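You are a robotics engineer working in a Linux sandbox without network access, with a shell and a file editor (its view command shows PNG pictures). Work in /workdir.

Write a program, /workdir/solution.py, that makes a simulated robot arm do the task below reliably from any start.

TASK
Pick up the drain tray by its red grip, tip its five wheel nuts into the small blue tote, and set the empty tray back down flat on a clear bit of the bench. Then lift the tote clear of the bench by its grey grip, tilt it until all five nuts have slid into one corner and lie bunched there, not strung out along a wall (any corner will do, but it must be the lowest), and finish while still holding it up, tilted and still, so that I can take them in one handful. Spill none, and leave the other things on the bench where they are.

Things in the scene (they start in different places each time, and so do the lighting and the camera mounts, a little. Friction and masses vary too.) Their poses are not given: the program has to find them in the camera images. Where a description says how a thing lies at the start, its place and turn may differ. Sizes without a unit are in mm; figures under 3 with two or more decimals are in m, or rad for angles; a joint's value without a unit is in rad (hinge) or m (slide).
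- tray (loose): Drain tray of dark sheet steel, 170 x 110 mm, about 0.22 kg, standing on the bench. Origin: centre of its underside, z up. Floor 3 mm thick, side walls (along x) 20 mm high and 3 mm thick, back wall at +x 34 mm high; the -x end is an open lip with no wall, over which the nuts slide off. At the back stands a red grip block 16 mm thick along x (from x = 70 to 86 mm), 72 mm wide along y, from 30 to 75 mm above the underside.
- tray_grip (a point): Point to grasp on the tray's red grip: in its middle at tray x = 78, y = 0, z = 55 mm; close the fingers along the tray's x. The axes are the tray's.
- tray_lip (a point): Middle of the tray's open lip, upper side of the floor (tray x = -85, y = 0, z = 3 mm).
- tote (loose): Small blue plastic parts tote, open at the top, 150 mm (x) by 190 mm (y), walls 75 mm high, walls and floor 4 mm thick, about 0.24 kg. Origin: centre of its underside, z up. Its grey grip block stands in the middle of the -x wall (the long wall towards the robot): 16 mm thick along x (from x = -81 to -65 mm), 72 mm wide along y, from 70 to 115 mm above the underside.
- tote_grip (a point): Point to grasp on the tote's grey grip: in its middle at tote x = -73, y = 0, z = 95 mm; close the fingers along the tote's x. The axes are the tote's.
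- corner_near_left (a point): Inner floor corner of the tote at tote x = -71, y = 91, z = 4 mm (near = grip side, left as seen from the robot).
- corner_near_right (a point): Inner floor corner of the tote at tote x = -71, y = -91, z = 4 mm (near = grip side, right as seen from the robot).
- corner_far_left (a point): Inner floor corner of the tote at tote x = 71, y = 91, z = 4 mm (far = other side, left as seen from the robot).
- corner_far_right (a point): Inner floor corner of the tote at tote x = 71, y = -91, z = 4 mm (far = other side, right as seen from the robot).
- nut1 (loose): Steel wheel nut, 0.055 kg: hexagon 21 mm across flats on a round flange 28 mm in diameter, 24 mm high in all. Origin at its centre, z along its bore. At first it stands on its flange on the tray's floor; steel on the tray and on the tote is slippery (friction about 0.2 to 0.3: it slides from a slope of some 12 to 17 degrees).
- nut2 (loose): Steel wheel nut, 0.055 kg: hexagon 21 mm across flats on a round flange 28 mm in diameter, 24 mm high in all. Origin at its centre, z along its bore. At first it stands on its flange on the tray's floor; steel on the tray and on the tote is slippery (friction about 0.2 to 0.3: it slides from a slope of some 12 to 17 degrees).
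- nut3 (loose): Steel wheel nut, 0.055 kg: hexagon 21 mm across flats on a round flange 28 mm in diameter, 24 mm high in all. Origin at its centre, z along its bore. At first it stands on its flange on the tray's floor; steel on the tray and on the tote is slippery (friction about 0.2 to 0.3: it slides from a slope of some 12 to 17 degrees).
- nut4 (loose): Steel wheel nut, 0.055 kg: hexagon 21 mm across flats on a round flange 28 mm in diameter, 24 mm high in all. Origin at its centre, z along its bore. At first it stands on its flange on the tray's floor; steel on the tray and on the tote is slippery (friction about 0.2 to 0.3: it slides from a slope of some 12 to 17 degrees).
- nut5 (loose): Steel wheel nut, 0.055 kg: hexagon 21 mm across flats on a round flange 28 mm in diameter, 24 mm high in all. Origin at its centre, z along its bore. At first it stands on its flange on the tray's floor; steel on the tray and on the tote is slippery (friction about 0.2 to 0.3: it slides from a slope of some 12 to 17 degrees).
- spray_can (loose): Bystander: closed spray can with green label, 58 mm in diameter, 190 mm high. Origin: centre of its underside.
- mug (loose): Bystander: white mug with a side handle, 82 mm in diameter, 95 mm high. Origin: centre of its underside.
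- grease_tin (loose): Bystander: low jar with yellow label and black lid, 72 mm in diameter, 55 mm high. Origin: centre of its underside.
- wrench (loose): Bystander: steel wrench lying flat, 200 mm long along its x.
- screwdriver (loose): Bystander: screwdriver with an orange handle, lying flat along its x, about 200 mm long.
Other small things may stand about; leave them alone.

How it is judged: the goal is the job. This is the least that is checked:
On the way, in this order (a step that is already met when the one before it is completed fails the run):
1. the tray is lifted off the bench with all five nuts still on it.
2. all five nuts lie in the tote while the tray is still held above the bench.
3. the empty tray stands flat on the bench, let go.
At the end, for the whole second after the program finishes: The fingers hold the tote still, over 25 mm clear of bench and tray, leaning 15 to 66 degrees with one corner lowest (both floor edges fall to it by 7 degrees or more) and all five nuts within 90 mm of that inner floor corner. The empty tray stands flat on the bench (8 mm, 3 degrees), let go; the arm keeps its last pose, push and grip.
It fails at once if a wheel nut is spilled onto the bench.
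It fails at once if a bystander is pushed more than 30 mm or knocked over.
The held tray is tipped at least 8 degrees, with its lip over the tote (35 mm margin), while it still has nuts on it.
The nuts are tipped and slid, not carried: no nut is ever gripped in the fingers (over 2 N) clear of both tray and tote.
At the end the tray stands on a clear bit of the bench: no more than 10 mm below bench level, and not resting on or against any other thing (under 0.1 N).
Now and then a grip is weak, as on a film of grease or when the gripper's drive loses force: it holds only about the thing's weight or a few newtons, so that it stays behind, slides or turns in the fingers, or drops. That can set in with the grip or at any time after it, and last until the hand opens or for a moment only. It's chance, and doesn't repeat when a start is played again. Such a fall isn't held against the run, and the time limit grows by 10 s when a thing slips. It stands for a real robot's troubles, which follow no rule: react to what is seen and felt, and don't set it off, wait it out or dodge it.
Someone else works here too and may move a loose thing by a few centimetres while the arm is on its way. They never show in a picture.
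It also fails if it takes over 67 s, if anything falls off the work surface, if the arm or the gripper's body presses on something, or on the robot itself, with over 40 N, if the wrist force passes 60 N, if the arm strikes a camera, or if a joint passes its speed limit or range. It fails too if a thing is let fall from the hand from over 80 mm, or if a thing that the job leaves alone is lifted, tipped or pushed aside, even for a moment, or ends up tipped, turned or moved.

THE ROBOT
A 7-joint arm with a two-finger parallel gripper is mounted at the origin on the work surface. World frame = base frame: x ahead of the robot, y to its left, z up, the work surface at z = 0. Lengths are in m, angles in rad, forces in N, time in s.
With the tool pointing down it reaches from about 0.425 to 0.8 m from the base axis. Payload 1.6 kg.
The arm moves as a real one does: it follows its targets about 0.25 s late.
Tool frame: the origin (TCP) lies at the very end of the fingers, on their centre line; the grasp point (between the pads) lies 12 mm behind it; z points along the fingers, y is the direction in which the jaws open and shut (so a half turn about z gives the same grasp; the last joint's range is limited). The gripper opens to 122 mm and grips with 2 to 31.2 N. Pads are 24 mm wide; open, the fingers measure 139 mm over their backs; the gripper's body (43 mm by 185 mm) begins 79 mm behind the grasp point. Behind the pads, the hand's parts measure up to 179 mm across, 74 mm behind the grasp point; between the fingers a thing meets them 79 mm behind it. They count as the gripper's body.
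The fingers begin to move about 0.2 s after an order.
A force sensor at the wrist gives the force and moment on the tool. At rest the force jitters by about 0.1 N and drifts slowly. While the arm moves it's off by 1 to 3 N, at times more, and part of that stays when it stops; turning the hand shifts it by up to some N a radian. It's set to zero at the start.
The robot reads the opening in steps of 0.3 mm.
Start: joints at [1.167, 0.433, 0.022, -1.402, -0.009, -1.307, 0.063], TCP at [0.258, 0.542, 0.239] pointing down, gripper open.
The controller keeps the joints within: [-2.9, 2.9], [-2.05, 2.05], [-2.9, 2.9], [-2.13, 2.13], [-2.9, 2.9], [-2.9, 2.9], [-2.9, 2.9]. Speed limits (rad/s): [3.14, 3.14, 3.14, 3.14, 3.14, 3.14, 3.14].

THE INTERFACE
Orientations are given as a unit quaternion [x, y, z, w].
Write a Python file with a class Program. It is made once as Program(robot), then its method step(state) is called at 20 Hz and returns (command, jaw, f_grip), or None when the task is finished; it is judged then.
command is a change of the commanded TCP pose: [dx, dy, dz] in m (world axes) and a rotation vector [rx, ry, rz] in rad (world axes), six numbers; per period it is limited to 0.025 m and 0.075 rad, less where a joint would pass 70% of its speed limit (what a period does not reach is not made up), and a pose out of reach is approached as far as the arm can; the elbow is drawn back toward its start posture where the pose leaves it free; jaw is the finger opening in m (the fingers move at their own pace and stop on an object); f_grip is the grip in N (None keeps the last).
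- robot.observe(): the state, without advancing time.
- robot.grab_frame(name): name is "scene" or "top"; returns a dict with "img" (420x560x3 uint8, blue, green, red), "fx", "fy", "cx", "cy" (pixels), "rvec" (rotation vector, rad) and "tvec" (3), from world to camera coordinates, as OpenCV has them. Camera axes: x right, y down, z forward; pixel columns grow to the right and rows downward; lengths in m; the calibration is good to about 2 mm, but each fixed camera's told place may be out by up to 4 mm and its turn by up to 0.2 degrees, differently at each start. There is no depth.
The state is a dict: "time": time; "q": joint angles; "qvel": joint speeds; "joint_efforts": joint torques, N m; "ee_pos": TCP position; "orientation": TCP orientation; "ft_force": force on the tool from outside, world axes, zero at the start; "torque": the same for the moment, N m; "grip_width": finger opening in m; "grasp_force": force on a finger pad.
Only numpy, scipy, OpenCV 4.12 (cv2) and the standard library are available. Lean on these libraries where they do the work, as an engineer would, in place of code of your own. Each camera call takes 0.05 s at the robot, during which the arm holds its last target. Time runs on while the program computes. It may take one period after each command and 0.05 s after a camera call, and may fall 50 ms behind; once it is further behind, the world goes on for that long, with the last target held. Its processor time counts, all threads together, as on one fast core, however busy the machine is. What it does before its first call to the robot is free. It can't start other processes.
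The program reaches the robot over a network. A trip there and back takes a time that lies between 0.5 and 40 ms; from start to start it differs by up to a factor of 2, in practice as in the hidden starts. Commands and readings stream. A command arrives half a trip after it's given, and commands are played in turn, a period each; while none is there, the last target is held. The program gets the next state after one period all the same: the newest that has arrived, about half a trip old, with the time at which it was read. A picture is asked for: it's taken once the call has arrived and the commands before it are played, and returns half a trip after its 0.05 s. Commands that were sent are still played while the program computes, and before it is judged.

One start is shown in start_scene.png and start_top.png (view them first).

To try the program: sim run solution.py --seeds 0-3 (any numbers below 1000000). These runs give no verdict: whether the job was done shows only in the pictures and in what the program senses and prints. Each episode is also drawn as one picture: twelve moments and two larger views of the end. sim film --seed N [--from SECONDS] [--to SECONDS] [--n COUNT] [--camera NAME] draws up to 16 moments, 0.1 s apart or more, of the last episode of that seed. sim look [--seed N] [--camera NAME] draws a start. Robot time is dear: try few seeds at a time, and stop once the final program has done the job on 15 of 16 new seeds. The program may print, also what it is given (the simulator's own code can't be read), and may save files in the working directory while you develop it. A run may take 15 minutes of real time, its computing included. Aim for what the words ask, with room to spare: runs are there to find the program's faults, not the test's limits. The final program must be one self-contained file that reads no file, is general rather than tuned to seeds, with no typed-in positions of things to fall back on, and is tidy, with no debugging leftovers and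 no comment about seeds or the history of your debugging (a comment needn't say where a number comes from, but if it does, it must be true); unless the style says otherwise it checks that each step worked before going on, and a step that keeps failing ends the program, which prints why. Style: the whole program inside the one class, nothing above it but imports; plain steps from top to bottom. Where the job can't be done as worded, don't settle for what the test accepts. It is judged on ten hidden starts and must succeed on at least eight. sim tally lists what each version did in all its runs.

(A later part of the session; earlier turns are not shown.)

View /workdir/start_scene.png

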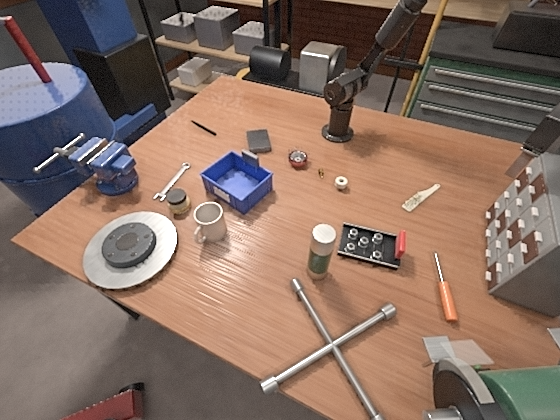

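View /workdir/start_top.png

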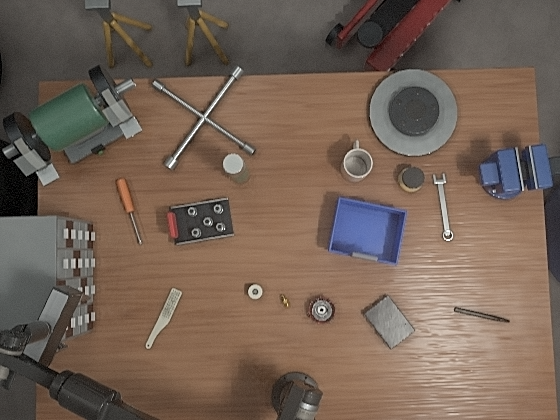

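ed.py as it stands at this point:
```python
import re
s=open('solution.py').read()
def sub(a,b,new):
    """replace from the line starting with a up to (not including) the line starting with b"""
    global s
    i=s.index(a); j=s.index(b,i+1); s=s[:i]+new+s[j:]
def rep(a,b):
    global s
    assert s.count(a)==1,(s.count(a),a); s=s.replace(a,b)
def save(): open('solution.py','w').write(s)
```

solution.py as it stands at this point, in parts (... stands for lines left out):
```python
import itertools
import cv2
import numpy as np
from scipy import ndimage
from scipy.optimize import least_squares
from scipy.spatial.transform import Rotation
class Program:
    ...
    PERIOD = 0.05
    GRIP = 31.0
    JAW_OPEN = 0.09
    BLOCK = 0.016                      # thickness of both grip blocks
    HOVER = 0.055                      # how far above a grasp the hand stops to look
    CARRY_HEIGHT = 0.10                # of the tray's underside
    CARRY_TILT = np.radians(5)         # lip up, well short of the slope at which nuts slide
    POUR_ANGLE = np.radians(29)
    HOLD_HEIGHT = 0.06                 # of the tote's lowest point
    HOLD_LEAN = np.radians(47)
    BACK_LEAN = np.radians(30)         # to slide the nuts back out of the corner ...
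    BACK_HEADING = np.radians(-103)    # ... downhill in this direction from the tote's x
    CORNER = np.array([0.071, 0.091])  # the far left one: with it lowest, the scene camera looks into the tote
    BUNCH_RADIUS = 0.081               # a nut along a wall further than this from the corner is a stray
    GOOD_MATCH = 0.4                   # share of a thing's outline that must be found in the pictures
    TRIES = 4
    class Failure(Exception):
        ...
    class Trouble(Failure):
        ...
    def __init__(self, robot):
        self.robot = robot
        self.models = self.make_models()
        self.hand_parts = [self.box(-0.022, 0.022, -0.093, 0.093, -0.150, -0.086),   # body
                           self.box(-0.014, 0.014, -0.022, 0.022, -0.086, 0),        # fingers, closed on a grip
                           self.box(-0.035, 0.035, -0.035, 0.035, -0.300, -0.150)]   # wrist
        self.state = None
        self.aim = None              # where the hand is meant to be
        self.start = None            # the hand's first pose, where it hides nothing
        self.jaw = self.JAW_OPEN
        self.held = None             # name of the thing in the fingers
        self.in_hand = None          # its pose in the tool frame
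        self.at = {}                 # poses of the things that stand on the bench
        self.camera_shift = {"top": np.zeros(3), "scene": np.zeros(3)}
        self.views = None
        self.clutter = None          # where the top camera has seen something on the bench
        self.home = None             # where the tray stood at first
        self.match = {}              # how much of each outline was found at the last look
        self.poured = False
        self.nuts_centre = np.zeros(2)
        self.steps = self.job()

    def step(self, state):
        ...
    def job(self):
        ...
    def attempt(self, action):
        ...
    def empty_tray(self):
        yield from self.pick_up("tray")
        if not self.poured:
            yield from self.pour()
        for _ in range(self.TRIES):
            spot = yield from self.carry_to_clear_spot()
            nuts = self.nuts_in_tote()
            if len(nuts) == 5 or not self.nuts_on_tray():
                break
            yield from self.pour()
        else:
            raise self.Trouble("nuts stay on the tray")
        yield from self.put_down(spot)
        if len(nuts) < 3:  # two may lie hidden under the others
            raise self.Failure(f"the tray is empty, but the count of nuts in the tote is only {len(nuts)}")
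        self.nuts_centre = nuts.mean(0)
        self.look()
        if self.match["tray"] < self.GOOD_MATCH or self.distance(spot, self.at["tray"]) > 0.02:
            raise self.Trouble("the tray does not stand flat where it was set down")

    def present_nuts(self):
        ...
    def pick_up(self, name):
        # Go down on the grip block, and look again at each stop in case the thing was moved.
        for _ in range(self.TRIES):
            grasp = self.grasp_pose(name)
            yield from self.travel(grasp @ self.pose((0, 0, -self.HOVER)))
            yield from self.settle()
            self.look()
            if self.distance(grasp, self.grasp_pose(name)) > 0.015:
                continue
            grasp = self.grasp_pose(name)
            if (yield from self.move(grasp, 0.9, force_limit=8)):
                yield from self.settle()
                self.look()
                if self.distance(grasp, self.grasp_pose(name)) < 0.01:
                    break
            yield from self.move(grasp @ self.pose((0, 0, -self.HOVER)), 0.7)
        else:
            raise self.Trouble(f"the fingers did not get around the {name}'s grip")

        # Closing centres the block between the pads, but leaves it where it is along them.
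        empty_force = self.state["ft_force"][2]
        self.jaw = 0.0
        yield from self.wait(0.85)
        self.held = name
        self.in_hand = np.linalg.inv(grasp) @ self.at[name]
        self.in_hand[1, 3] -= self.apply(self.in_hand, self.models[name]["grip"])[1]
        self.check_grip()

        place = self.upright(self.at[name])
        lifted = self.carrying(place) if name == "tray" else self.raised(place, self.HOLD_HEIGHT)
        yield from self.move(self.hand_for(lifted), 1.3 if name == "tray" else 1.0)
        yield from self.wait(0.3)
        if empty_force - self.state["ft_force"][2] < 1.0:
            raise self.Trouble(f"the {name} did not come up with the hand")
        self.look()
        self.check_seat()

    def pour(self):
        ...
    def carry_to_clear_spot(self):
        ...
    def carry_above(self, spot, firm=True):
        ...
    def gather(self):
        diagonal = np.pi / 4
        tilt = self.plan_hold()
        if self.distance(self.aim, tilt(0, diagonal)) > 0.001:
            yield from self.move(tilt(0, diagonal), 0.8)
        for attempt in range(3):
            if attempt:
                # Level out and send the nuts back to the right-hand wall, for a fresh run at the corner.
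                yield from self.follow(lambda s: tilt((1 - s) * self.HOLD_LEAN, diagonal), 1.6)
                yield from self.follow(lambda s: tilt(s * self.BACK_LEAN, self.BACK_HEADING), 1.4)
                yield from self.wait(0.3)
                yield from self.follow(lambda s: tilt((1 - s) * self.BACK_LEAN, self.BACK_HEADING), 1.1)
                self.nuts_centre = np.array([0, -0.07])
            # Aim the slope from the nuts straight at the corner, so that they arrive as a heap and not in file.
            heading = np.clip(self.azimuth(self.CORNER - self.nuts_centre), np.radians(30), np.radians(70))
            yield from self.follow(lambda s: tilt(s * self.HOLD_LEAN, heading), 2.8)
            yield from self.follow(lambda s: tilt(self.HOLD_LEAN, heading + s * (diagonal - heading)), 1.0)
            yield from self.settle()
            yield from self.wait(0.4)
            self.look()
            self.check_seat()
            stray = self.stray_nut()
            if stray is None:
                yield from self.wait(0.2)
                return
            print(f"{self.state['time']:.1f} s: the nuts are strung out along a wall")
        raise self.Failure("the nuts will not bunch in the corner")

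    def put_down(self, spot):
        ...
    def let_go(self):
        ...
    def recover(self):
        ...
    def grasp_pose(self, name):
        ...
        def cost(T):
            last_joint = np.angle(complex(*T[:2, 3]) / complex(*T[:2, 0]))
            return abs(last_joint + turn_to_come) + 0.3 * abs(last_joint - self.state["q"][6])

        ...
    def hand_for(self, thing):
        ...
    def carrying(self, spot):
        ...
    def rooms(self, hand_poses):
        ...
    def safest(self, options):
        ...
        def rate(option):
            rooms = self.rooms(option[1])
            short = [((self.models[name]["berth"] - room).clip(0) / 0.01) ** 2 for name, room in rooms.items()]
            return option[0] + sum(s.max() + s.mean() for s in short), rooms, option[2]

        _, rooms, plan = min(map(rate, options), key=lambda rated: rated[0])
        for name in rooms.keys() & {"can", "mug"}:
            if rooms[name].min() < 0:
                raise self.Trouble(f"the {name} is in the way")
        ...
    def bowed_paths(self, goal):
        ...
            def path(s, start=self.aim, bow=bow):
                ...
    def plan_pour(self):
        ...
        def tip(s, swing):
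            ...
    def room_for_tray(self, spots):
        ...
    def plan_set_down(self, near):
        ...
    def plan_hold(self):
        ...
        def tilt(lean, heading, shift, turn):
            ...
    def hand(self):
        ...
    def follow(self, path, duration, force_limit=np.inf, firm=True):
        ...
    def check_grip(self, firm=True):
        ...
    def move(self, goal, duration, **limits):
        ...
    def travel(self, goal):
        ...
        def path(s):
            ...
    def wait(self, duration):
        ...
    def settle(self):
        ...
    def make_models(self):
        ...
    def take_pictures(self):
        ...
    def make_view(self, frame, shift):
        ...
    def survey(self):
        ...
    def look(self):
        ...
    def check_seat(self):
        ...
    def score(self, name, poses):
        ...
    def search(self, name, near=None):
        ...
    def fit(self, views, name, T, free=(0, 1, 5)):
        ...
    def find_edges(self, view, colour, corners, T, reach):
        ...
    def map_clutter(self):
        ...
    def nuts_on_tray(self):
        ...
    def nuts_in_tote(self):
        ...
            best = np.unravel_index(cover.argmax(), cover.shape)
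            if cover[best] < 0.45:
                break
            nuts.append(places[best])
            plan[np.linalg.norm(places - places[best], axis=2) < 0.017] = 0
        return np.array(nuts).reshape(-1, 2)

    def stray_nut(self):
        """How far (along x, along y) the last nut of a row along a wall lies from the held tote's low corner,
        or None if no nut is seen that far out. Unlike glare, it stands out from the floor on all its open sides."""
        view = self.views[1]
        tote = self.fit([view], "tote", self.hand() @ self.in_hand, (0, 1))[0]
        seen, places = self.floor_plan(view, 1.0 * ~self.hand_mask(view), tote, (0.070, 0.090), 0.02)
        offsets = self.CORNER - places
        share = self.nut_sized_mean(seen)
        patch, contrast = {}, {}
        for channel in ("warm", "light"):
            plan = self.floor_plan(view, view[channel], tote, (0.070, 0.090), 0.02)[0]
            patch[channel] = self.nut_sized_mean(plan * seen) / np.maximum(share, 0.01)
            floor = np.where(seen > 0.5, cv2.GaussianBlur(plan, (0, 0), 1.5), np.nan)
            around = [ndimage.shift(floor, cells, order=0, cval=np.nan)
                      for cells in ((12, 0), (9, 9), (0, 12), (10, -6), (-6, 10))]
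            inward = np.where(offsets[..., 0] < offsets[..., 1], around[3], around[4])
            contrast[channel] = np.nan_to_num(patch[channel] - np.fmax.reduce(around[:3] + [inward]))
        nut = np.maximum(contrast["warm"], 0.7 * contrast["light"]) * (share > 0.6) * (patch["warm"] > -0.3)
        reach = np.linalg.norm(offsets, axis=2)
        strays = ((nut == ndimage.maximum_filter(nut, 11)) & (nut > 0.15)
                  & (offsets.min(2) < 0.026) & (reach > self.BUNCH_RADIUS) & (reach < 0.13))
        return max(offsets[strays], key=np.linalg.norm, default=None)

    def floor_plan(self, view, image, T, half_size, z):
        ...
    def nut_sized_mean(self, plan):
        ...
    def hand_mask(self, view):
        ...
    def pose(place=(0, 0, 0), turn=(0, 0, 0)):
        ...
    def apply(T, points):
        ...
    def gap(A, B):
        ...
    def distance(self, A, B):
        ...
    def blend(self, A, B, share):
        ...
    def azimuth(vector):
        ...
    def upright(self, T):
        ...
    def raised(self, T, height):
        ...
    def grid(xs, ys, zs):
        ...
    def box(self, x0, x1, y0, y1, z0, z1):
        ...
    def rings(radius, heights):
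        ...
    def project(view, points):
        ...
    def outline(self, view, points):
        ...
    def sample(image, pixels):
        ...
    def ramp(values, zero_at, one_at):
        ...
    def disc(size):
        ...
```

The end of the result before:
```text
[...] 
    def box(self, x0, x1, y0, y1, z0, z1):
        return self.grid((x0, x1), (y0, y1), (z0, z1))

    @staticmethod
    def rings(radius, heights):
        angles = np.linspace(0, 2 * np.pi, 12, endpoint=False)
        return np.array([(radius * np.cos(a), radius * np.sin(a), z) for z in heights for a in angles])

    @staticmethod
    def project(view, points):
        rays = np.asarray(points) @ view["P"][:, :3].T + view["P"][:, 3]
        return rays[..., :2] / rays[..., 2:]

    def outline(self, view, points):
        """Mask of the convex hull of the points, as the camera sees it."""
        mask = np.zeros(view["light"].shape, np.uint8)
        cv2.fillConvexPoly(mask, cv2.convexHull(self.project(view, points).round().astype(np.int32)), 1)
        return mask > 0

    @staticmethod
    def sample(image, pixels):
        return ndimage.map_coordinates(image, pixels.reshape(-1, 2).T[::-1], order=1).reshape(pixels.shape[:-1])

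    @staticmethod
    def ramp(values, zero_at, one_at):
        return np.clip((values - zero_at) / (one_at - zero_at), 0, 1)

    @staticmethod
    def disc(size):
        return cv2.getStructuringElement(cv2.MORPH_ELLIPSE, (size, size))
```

```bash
cd /workdir; cat > e11.py <<'E'
from ed import sub,rep,save
rep('raise self.Trouble(f"the {name} is in the way")','raise self.Failure(f"the {name} is in the way")')
rep('''[2] < 1.0:''','''[2] < 0.5:''')
rep('''        self.nuts_centre = nuts.mean(0)
''','''        if len(nuts) < 5:
            print(f"The tray is empty; {len(nuts)} nuts can be told apart in the tote.")
        self.nuts_centre = nuts.mean(0)
''')
rep('''            stray = self.stray_nut()
            if stray is None:
''','''            if not self.nuts_strung_out():
''')
sub("    def stray_nut(self)","        view = self.views[1]\n        tote = self.fit",'''    def nuts_strung_out(self):
        """Whether a nut lies along a wall of the held tote, too far from the low corner.
        Unlike glare, the last nut of a row stands out from the floor on all its open sides."""
''')
rep("        return max(offsets[strays], key=np.linalg.norm, default=None)","        return strays.any()")
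rep("        self.nuts_centre = np.zeros(2)\n","        self.nuts_centre = None      # in the tote's frame\n")
rep("            last_joint = np.angle(","            # With the tool down, the last joint is about the hand's bearing less its yaw.\n            last_joint = np.angle(")
save()
E
python3 e11.py; sed -n 318,490p solution.py; awk 'length>120' solution.py | wc -l
cat > ends.py <<'E'
import cv2,sys,glob,numpy as np,os
t=[]
for s in sys.argv[1:]:
    f=max(glob.glob('pics/film_*_%s.png'%s),key=os.path.getmtime);im=cv2.imread(f)[675:]
    a=im[60:360,100:460].copy();b=cv2.resize(im[110:360,780:1080],(360,300),interpolation=cv2.INTER_CUBIC)
    sc=im[:,600:].astype(int);m=(sc[...,0]-sc[...,2]>35);m[:110]=0;m[300:]=0;m[:,:190]=0;m[:,400:]=0
    y,x=np.median(np.argwhere(m),0);c=cv2.resize(cv2.getRectSubPix(im[:,600:],(100,110),(x,y)),(273,300),interpolation=cv2.INTER_CUBIC)
    cv2.putText(a,s,(3,20),0,.7,(0,255,255),2);t.append(np.hstack([a,b,c]))
cv2.imwrite('z.png',np.vstack([np.hstack(t[i:i+2]) for i in range(0,len(t),2)]))
E
sim run solution.py --seeds 100-107 | grep -v drawn; python3 ends.py $(seq 100 107)
```

View /workdir/z.png

```text
            return self.hand_for(lip @ self.pose(turn=(0, -angle, 0)) @ self.pose((0.085, 0, 0)))

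        path, swing = self.safest((cost + 6 * swing ** 2, poses + [tip(0.5, swing), tip(1, swing)], (path, swing))
                                  for swing in (0, 0.15, 0.3, 0.45, 0.6)
                                  for cost, poses, path in self.bowed_paths(tip(0, swing)))
        return path, lambda s: tip(s, swing)

    def room_for_tray(self, spots):
        """Distance from the tray and the fingers, at each spot, to the nearest other thing."""
        top = self.views[0]
        taken = self.clutter | self.outline(top, self.apply(self.at["tote"], self.models["tote"]["body"]))
        metres_per_pixel = top["eye"][2] / top["focal"]
        room = ndimage.distance_transform_edt(~taken) * metres_per_pixel
        footprint = np.vstack([self.grid(np.linspace(-0.085, 0.085, 15), np.linspace(-0.055, 0.055, 10), 0.01),
                               self.grid((0.1, 0.12), 0, 0.04)])
        points = np.array([self.apply(spot, footprint) for spot in spots])
        return self.sample(room, self.project(top, points)).min(1)

    def plan_set_down(self, near):
        """A flat pose for the tray close to the given one, with room all round and hardly further out than it stood."""
        shifts = self.grid(np.arange(-0.09, 0.091, 0.015), np.arange(-0.09, 0.151, 0.015), (-0.25, 0, 0.25))
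        spots = np.array([self.pose((near[0, 3] + x, near[1, 3] + y, 0), (0, 0, self.azimuth(near[:, 0]) + a))
                          for x, y, a in shifts])
        reach = np.hypot(*(spots @ np.r_[self.models["tray"]["grip"], 1])[:, :2].T)
        barred = (reach < 0.45) | (reach > 0.75) | (spots[:, 1, 3] > max(self.home[1, 3] + 0.046, near[1, 3]))
        detour = np.linalg.norm(shifts * (1, 1, 0.1), axis=1)
        score = np.minimum(self.room_for_tray(spots), 0.04) - 0.1 * detour - barred
        return spots[score.argmax()]

    def plan_hold(self):
        """The hand's pose for each lean and downhill heading of the tote, at a place with room to tilt.
        If there is room, the tote also turns as it leans, so that the hand does not hide the nuts from the camera."""
        tote = self.aim @ self.in_hand
        grip, corners = self.models["tote"]["grip"], self.models["tote"]["body"]
        camera = self.apply(np.linalg.inv(tote), self.views[1]["eye"])
        best_turn = np.clip(self.azimuth(camera) - np.pi / 4, -0.5, 0)

        def tilt(lean, heading, shift, turn):
            T = (self.pose(shift) @ tote @ self.pose(grip, (0, 0, turn * lean / self.HOLD_LEAN))
                 @ self.pose(turn=(-lean * np.sin(heading), lean * np.cos(heading), 0)) @ self.pose(-grip))
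            return self.hand_for(self.raised(T, self.HOLD_HEIGHT - self.apply(T, corners)[:, 2].min()))

        sweep = [(lean, np.radians(60)) for lean in np.linspace(0, self.HOLD_LEAN, 6)]
        sweep += [(self.HOLD_LEAN, np.pi / 4), (self.BACK_LEAN, self.BACK_HEADING)]
        shifts = [shift for shift in self.grid((0, -0.02, -0.04), (0, -0.03, 0.03), 0)
                  if not shift.any() or np.hypot(*(self.apply(tote, grip) + shift)[:2]) > 0.425]
        plan = self.safest((np.sum((shift / 0.05) ** 2) + 3 * (turn - best_turn),
                            [tilt(*a, shift, turn) for a in sweep], (shift, turn))
                           for shift in shifts for turn in (best_turn, best_turn / 2, 0))
        return lambda lean, heading: tilt(lean, heading, *plan)

    # ------------------------------------------------------------------ moving

    def hand(self):
        return self.pose(self.state["ee_pos"], Rotation.from_quat(self.state["orientation"]).as_rotvec())

    def follow(self, path, duration, force_limit=np.inf, firm=True):
        """Runs smoothly along path(0..1), watching the grip. Stops and returns False if the hand meets something."""
        count = int(np.ceil(duration / self.PERIOD - 1e-6))
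        force = self.state["ft_force"]
        for u in np.arange(1, count + 1) / count:
            blocked = np.linalg.norm(self.state["ft_force"] - force) > force_limit
            target = self.hand() if blocked else path(u ** 3 * (10 - 15 * u + 6 * u * u))
            change, self.aim = self.gap(self.aim, target), target
            yield change, self.jaw, self.GRIP
            if self.held:
                self.check_grip(firm)
            if blocked:
                return False
        return True

    def check_grip(self, firm=True):
        width, force = self.state["grip_width"], self.state["grasp_force"]
        if width < self.BLOCK / 2:
            raise self.Trouble(f"the {self.held} is not between the fingers")
        if firm and (abs(width - self.BLOCK) > 0.002 or force < 0.7 * self.GRIP):
            raise self.Trouble(f"the grip on the {self.held} is weak ({force:.0f} N at {width * 1e3:.0f} mm)")

    def move(self, goal, duration, **limits):
        start = self.aim
        return (yield from self.follow(lambda s: self.blend(start, goal, s), duration, **limits))

    def travel(self, goal):
        """Takes the empty hand to the goal, in an arch over the tall things if the way is long."""
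        start = self.aim
        length = self.distance(start, goal)
        top = 0.25 if length > 0.1 else 0
        rise, fall = (max(0, top - T[2, 3]) for T in (start, goal))

        def path(s):
            arch = 3 * s * (1 - s) * ((1 - s) * rise + s * fall)
            return self.raised(self.blend(start, goal, s * s * (3 - 2 * s) if top else s), arch)

        yield from self.follow(path, max(0.6 + 5.5 * length, 2.1 * np.linalg.norm(self.gap(start, goal)[3:])))

    def wait(self, duration):
        yield from self.move(self.aim, duration)

    def settle(self):
        """Waits for the arm to catch up, and makes up what it stays short by."""
        yield from self.wait(0.4)
        goal = self.aim
        if self.distance(self.hand(), goal) > 0.004:
            self.aim = self.hand()
            yield from self.move(goal, 0.3 + 10 * self.distance(self.aim, goal))
            yield from self.wait(0.35)
        if self.distance(self.hand(), goal) > 0.015:
            self.aim = self.hand()
            raise self.Trouble("the arm does not get to where it is sent")

    # ------------------------------------------------------------------ seeing

    def make_models(self):
        """Per thing: a coloured point to search for, marks (colour, weight, points) that score a pose,
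        the box whose outline is fitted, the points that stand high enough to be in the way, and their berth."""
        box, grid, rings, line = self.box, self.grid, self.rings, np.linspace
        tray_grip = box(0.070, 0.086, -0.036, 0.036, 0.030, 0.075)
        return {
            "tray": dict(
                grip=np.array([0.078, 0, 0.055]), most_slide=0.013,
                anchor=("red", (0.078, 0, 0.066)), yaws=np.radians(np.arange(0, 360, 8)),
                marks=[("red", 1, grid(0.078, line(-0.028, 0.028, 5), 0.066)),
                       ("grey", 1, grid(line(-0.075, 0.055, 6), line(-0.045, 0.045, 3), 0.01)),
                       ("grey", -0.8, grid(line(-0.075, 0.055, 5), (-0.072, 0.072), 0.01)),
                       ("grey", -0.2, grid(-0.1, (-0.04, 0, 0.04), 0))],
                colour="steel", body=box(-0.085, 0.085, -0.055, 0.055, 0, 0.02),
                berth=0.045, tall=np.vstack([tray_grip, grid(line(-0.085, 0.085, 5), (-0.055, 0, 0.055), 0.02)])),
            "tote": dict(
                grip=np.array([-0.073, 0, 0.095]), most_slide=0.02,
                anchor=("blue", (0, 0, 0.075)), yaws=np.radians(np.arange(-88, 90, 8)),
                marks=[("blue", 1, grid(line(-0.058, 0.066, 5), line(-0.086, 0.086, 6), 0.075)),
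                       ("blue", -0.5, grid((-0.09, 0.09), line(-0.086, 0.086, 6), 0.075)),
                       ("blue", -0.5, grid(line(-0.066, 0.066, 5), (-0.11, 0.11), 0.075))],
                colour="blue", body=box(-0.075, 0.075, -0.095, 0.095, 0, 0.075),
                berth=0.022, tall=grid((-0.081, -0.065), line(-0.036, 0.036, 4), (0.085, 0.1, 0.115))),
            "can": dict(
                anchor=("white", (0, 0, 0.19)), yaws=np.zeros(1), least_score=0.6,
                marks=[("white", 1, rings(0.019, [0.19])), ("white", -0.8, rings(0.038, [0.19])),
                       ("green", 0.4, grid(0, 0, line(0.04, 0.1, 5)))],
                berth=0.04, tall=rings(0.029, line(0.05, 0.19, 11))),
            "mug": dict(
                anchor=("grey", (0, 0, 0.095)), yaws=np.zeros(1), least_score=1.1,
                marks=[("white", 1, rings(0.038, [0.095])), ("grey", 1, rings(0.025, (0.04, 0.095))),
                       ("grey", -1, rings(0.06, [0.095]))],
                berth=0.035, tall=rings(0.045, line(0.055, 0.095, 3))),
        }

    def take_pictures(self):
        frames = {name: self.robot.grab_frame(name) for name in self.camera_shift}
        self.views = [self.make_view(frame, self.camera_shift[name]) for name, frame in frames.items()]

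    def make_view(self, frame, shift):
        """A camera's projection, and maps (0..1) of the colours that matter. Ratios make them blind to shade."""
        K = np.array([[frame["fx"], 0, frame["cx"]], [0, frame["fy"], frame["cy"]], [0, 0, 1]])
        world_to_camera = self.pose(frame["tvec"], frame["rvec"]) @ self.pose(shift)
        view = dict(P=K @ world_to_camera[:3], eye=np.linalg.inv(world_to_camera)[:3, 3], focal=frame["fx"])
        b, g, r = cv2.split(cv2.log(cv2.GaussianBlur(frame["img"].astype(np.float32), (0, 0), 0.7) + 12))
        warm, rosy = r - b, r - 2 * g + b
        bench = self.project(view, self.grid(np.arange(0.3, 0.7, 0.02), np.arange(-0.45, 0.45, 0.02), 0))
        wood_warm, wood_rosy, wood_light = (float(np.median(self.sample(m, bench))) for m in (warm, rosy, g))
        ramp = self.ramp
        view.update(warm=warm, rosy=rosy, light=g, blue=ramp(warm, -0.05, -0.4))
        view["red"] = ramp(rosy - wood_rosy, 0.08, 0.3) * ramp(warm, 0.1, 0.25)
        view["green"] = ramp(rosy, -0.08, -0.2) * ramp(warm, 0.4, 0.25) * (1 - view["blue"])
        view["grey"] = ramp(warm, 0.8 * wood_warm, 0.3 * wood_warm) * ramp(warm, -0.35, -0.15)
        view["steel"] = np.maximum(view["grey"], ramp(g - wood_light, -0.6, -1.0) * (1 - view["blue"]))
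        view["white"] = view["grey"] * ramp(g - wood_light, -0.1, 0.15) * ramp(warm, -0.16, -0.08)
        view["wood"] = ramp(abs(warm - wood_warm), 0.25, 0.15) * ramp(abs(rosy - wood_rosy), 0.15, 0.08)
        return view

    def survey(self):
        """Finds everything from scratch. The first time, it also brings the two cameras into agreement."""
        self.take_pictures()
1
seed 100: ran (35.8 s, 0.33 s of it while the program computed)
  peaks (forces smoothed over 0.04 s; joint_speed as a share of its limit): {'wrist_N': 5.95, 'joint_speed': 0.34}
  printed:
    The tray is empty; 4 nuts can be told apart in the tote.
    Done: the tote is held tilted, with the nuts bunched in its far left corner.
seed 101: ran (37.63 s, 0.48 s of it while the program computed)
  peaks (forces smoothed over 0.04 s; joint_speed as a share of its limit): {'wrist_N': 5.28, 'joint_speed': 0.57}
  printed:
    Done: the tote is held tilted, with the nuts bunched in its far left corner.
seed 102: ran (36.85 s, 0.46 s of it while the program computed)
  peaks (forces smoothed over 0.04 s; joint_speed as a share of its limit): {'wrist_N': 10.07, 'joint_speed': 0.67}; upsets: ['tote was moved 26 mm at 11.6 s']
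  printed:
    The tray is empty; 3 nuts can be told apart in the tote.
    Done: the tote is held tilted, with the nuts bunched in its far left corner.
seed 103: ran (41.05 s, 0.41 s of it while the program computed)
  peaks (forces smoothed over 0.04 s; joint_speed as a share of its limit): {'wrist_N': 5.76, 'joint_speed': 0.3}; upsets: ['tote was moved 18 mm at 10.6 s']
  printed:
    Done: the tote is held tilted, with the nuts bunched in its far left corner.
seed 104: ran (37.95 s, 0.22 s of it while the program computed)
  peaks (forces smoothed over 0.04 s; joint_speed as a share of its limit): {'wrist_N': 6.65, 'joint_speed': 0.53}
  printed:
    Done: the tote is held tilted, with the nuts bunched in its far left corner.
seed 105: ran (35.89 s, 0.35 s of it while the program computed)
  peaks (forces smoothed over 0.04 s; joint_speed as a share of its limit): {'wrist_N': 7.06, 'joint_speed': 0.29}
  printed:
    Done: the tote is held tilted, with the nuts bunched in its far left corner.
seed 106: ran (37.77 s, 0.28 s of it while the program computed)
  peaks (forces smoothed over 0.04 s; joint_speed as a share of its limit): {'wrist_N': 6.42, 'joint_speed': 0.63}
  printed:
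    Done: the tote is held tilted, with the nuts bunched in its far left corner.
seed 107: ran (37.63 s, 0.38 s of it while the program computed)
  peaks (forces smoothed over 0.04 s; joint_speed as a share of its limit): {'wrist_N': 5.78, 'joint_speed': 0.52}
  printed:
    Done: the tote is held tilted, with the nuts bunched in its far left corner.
8 run
```

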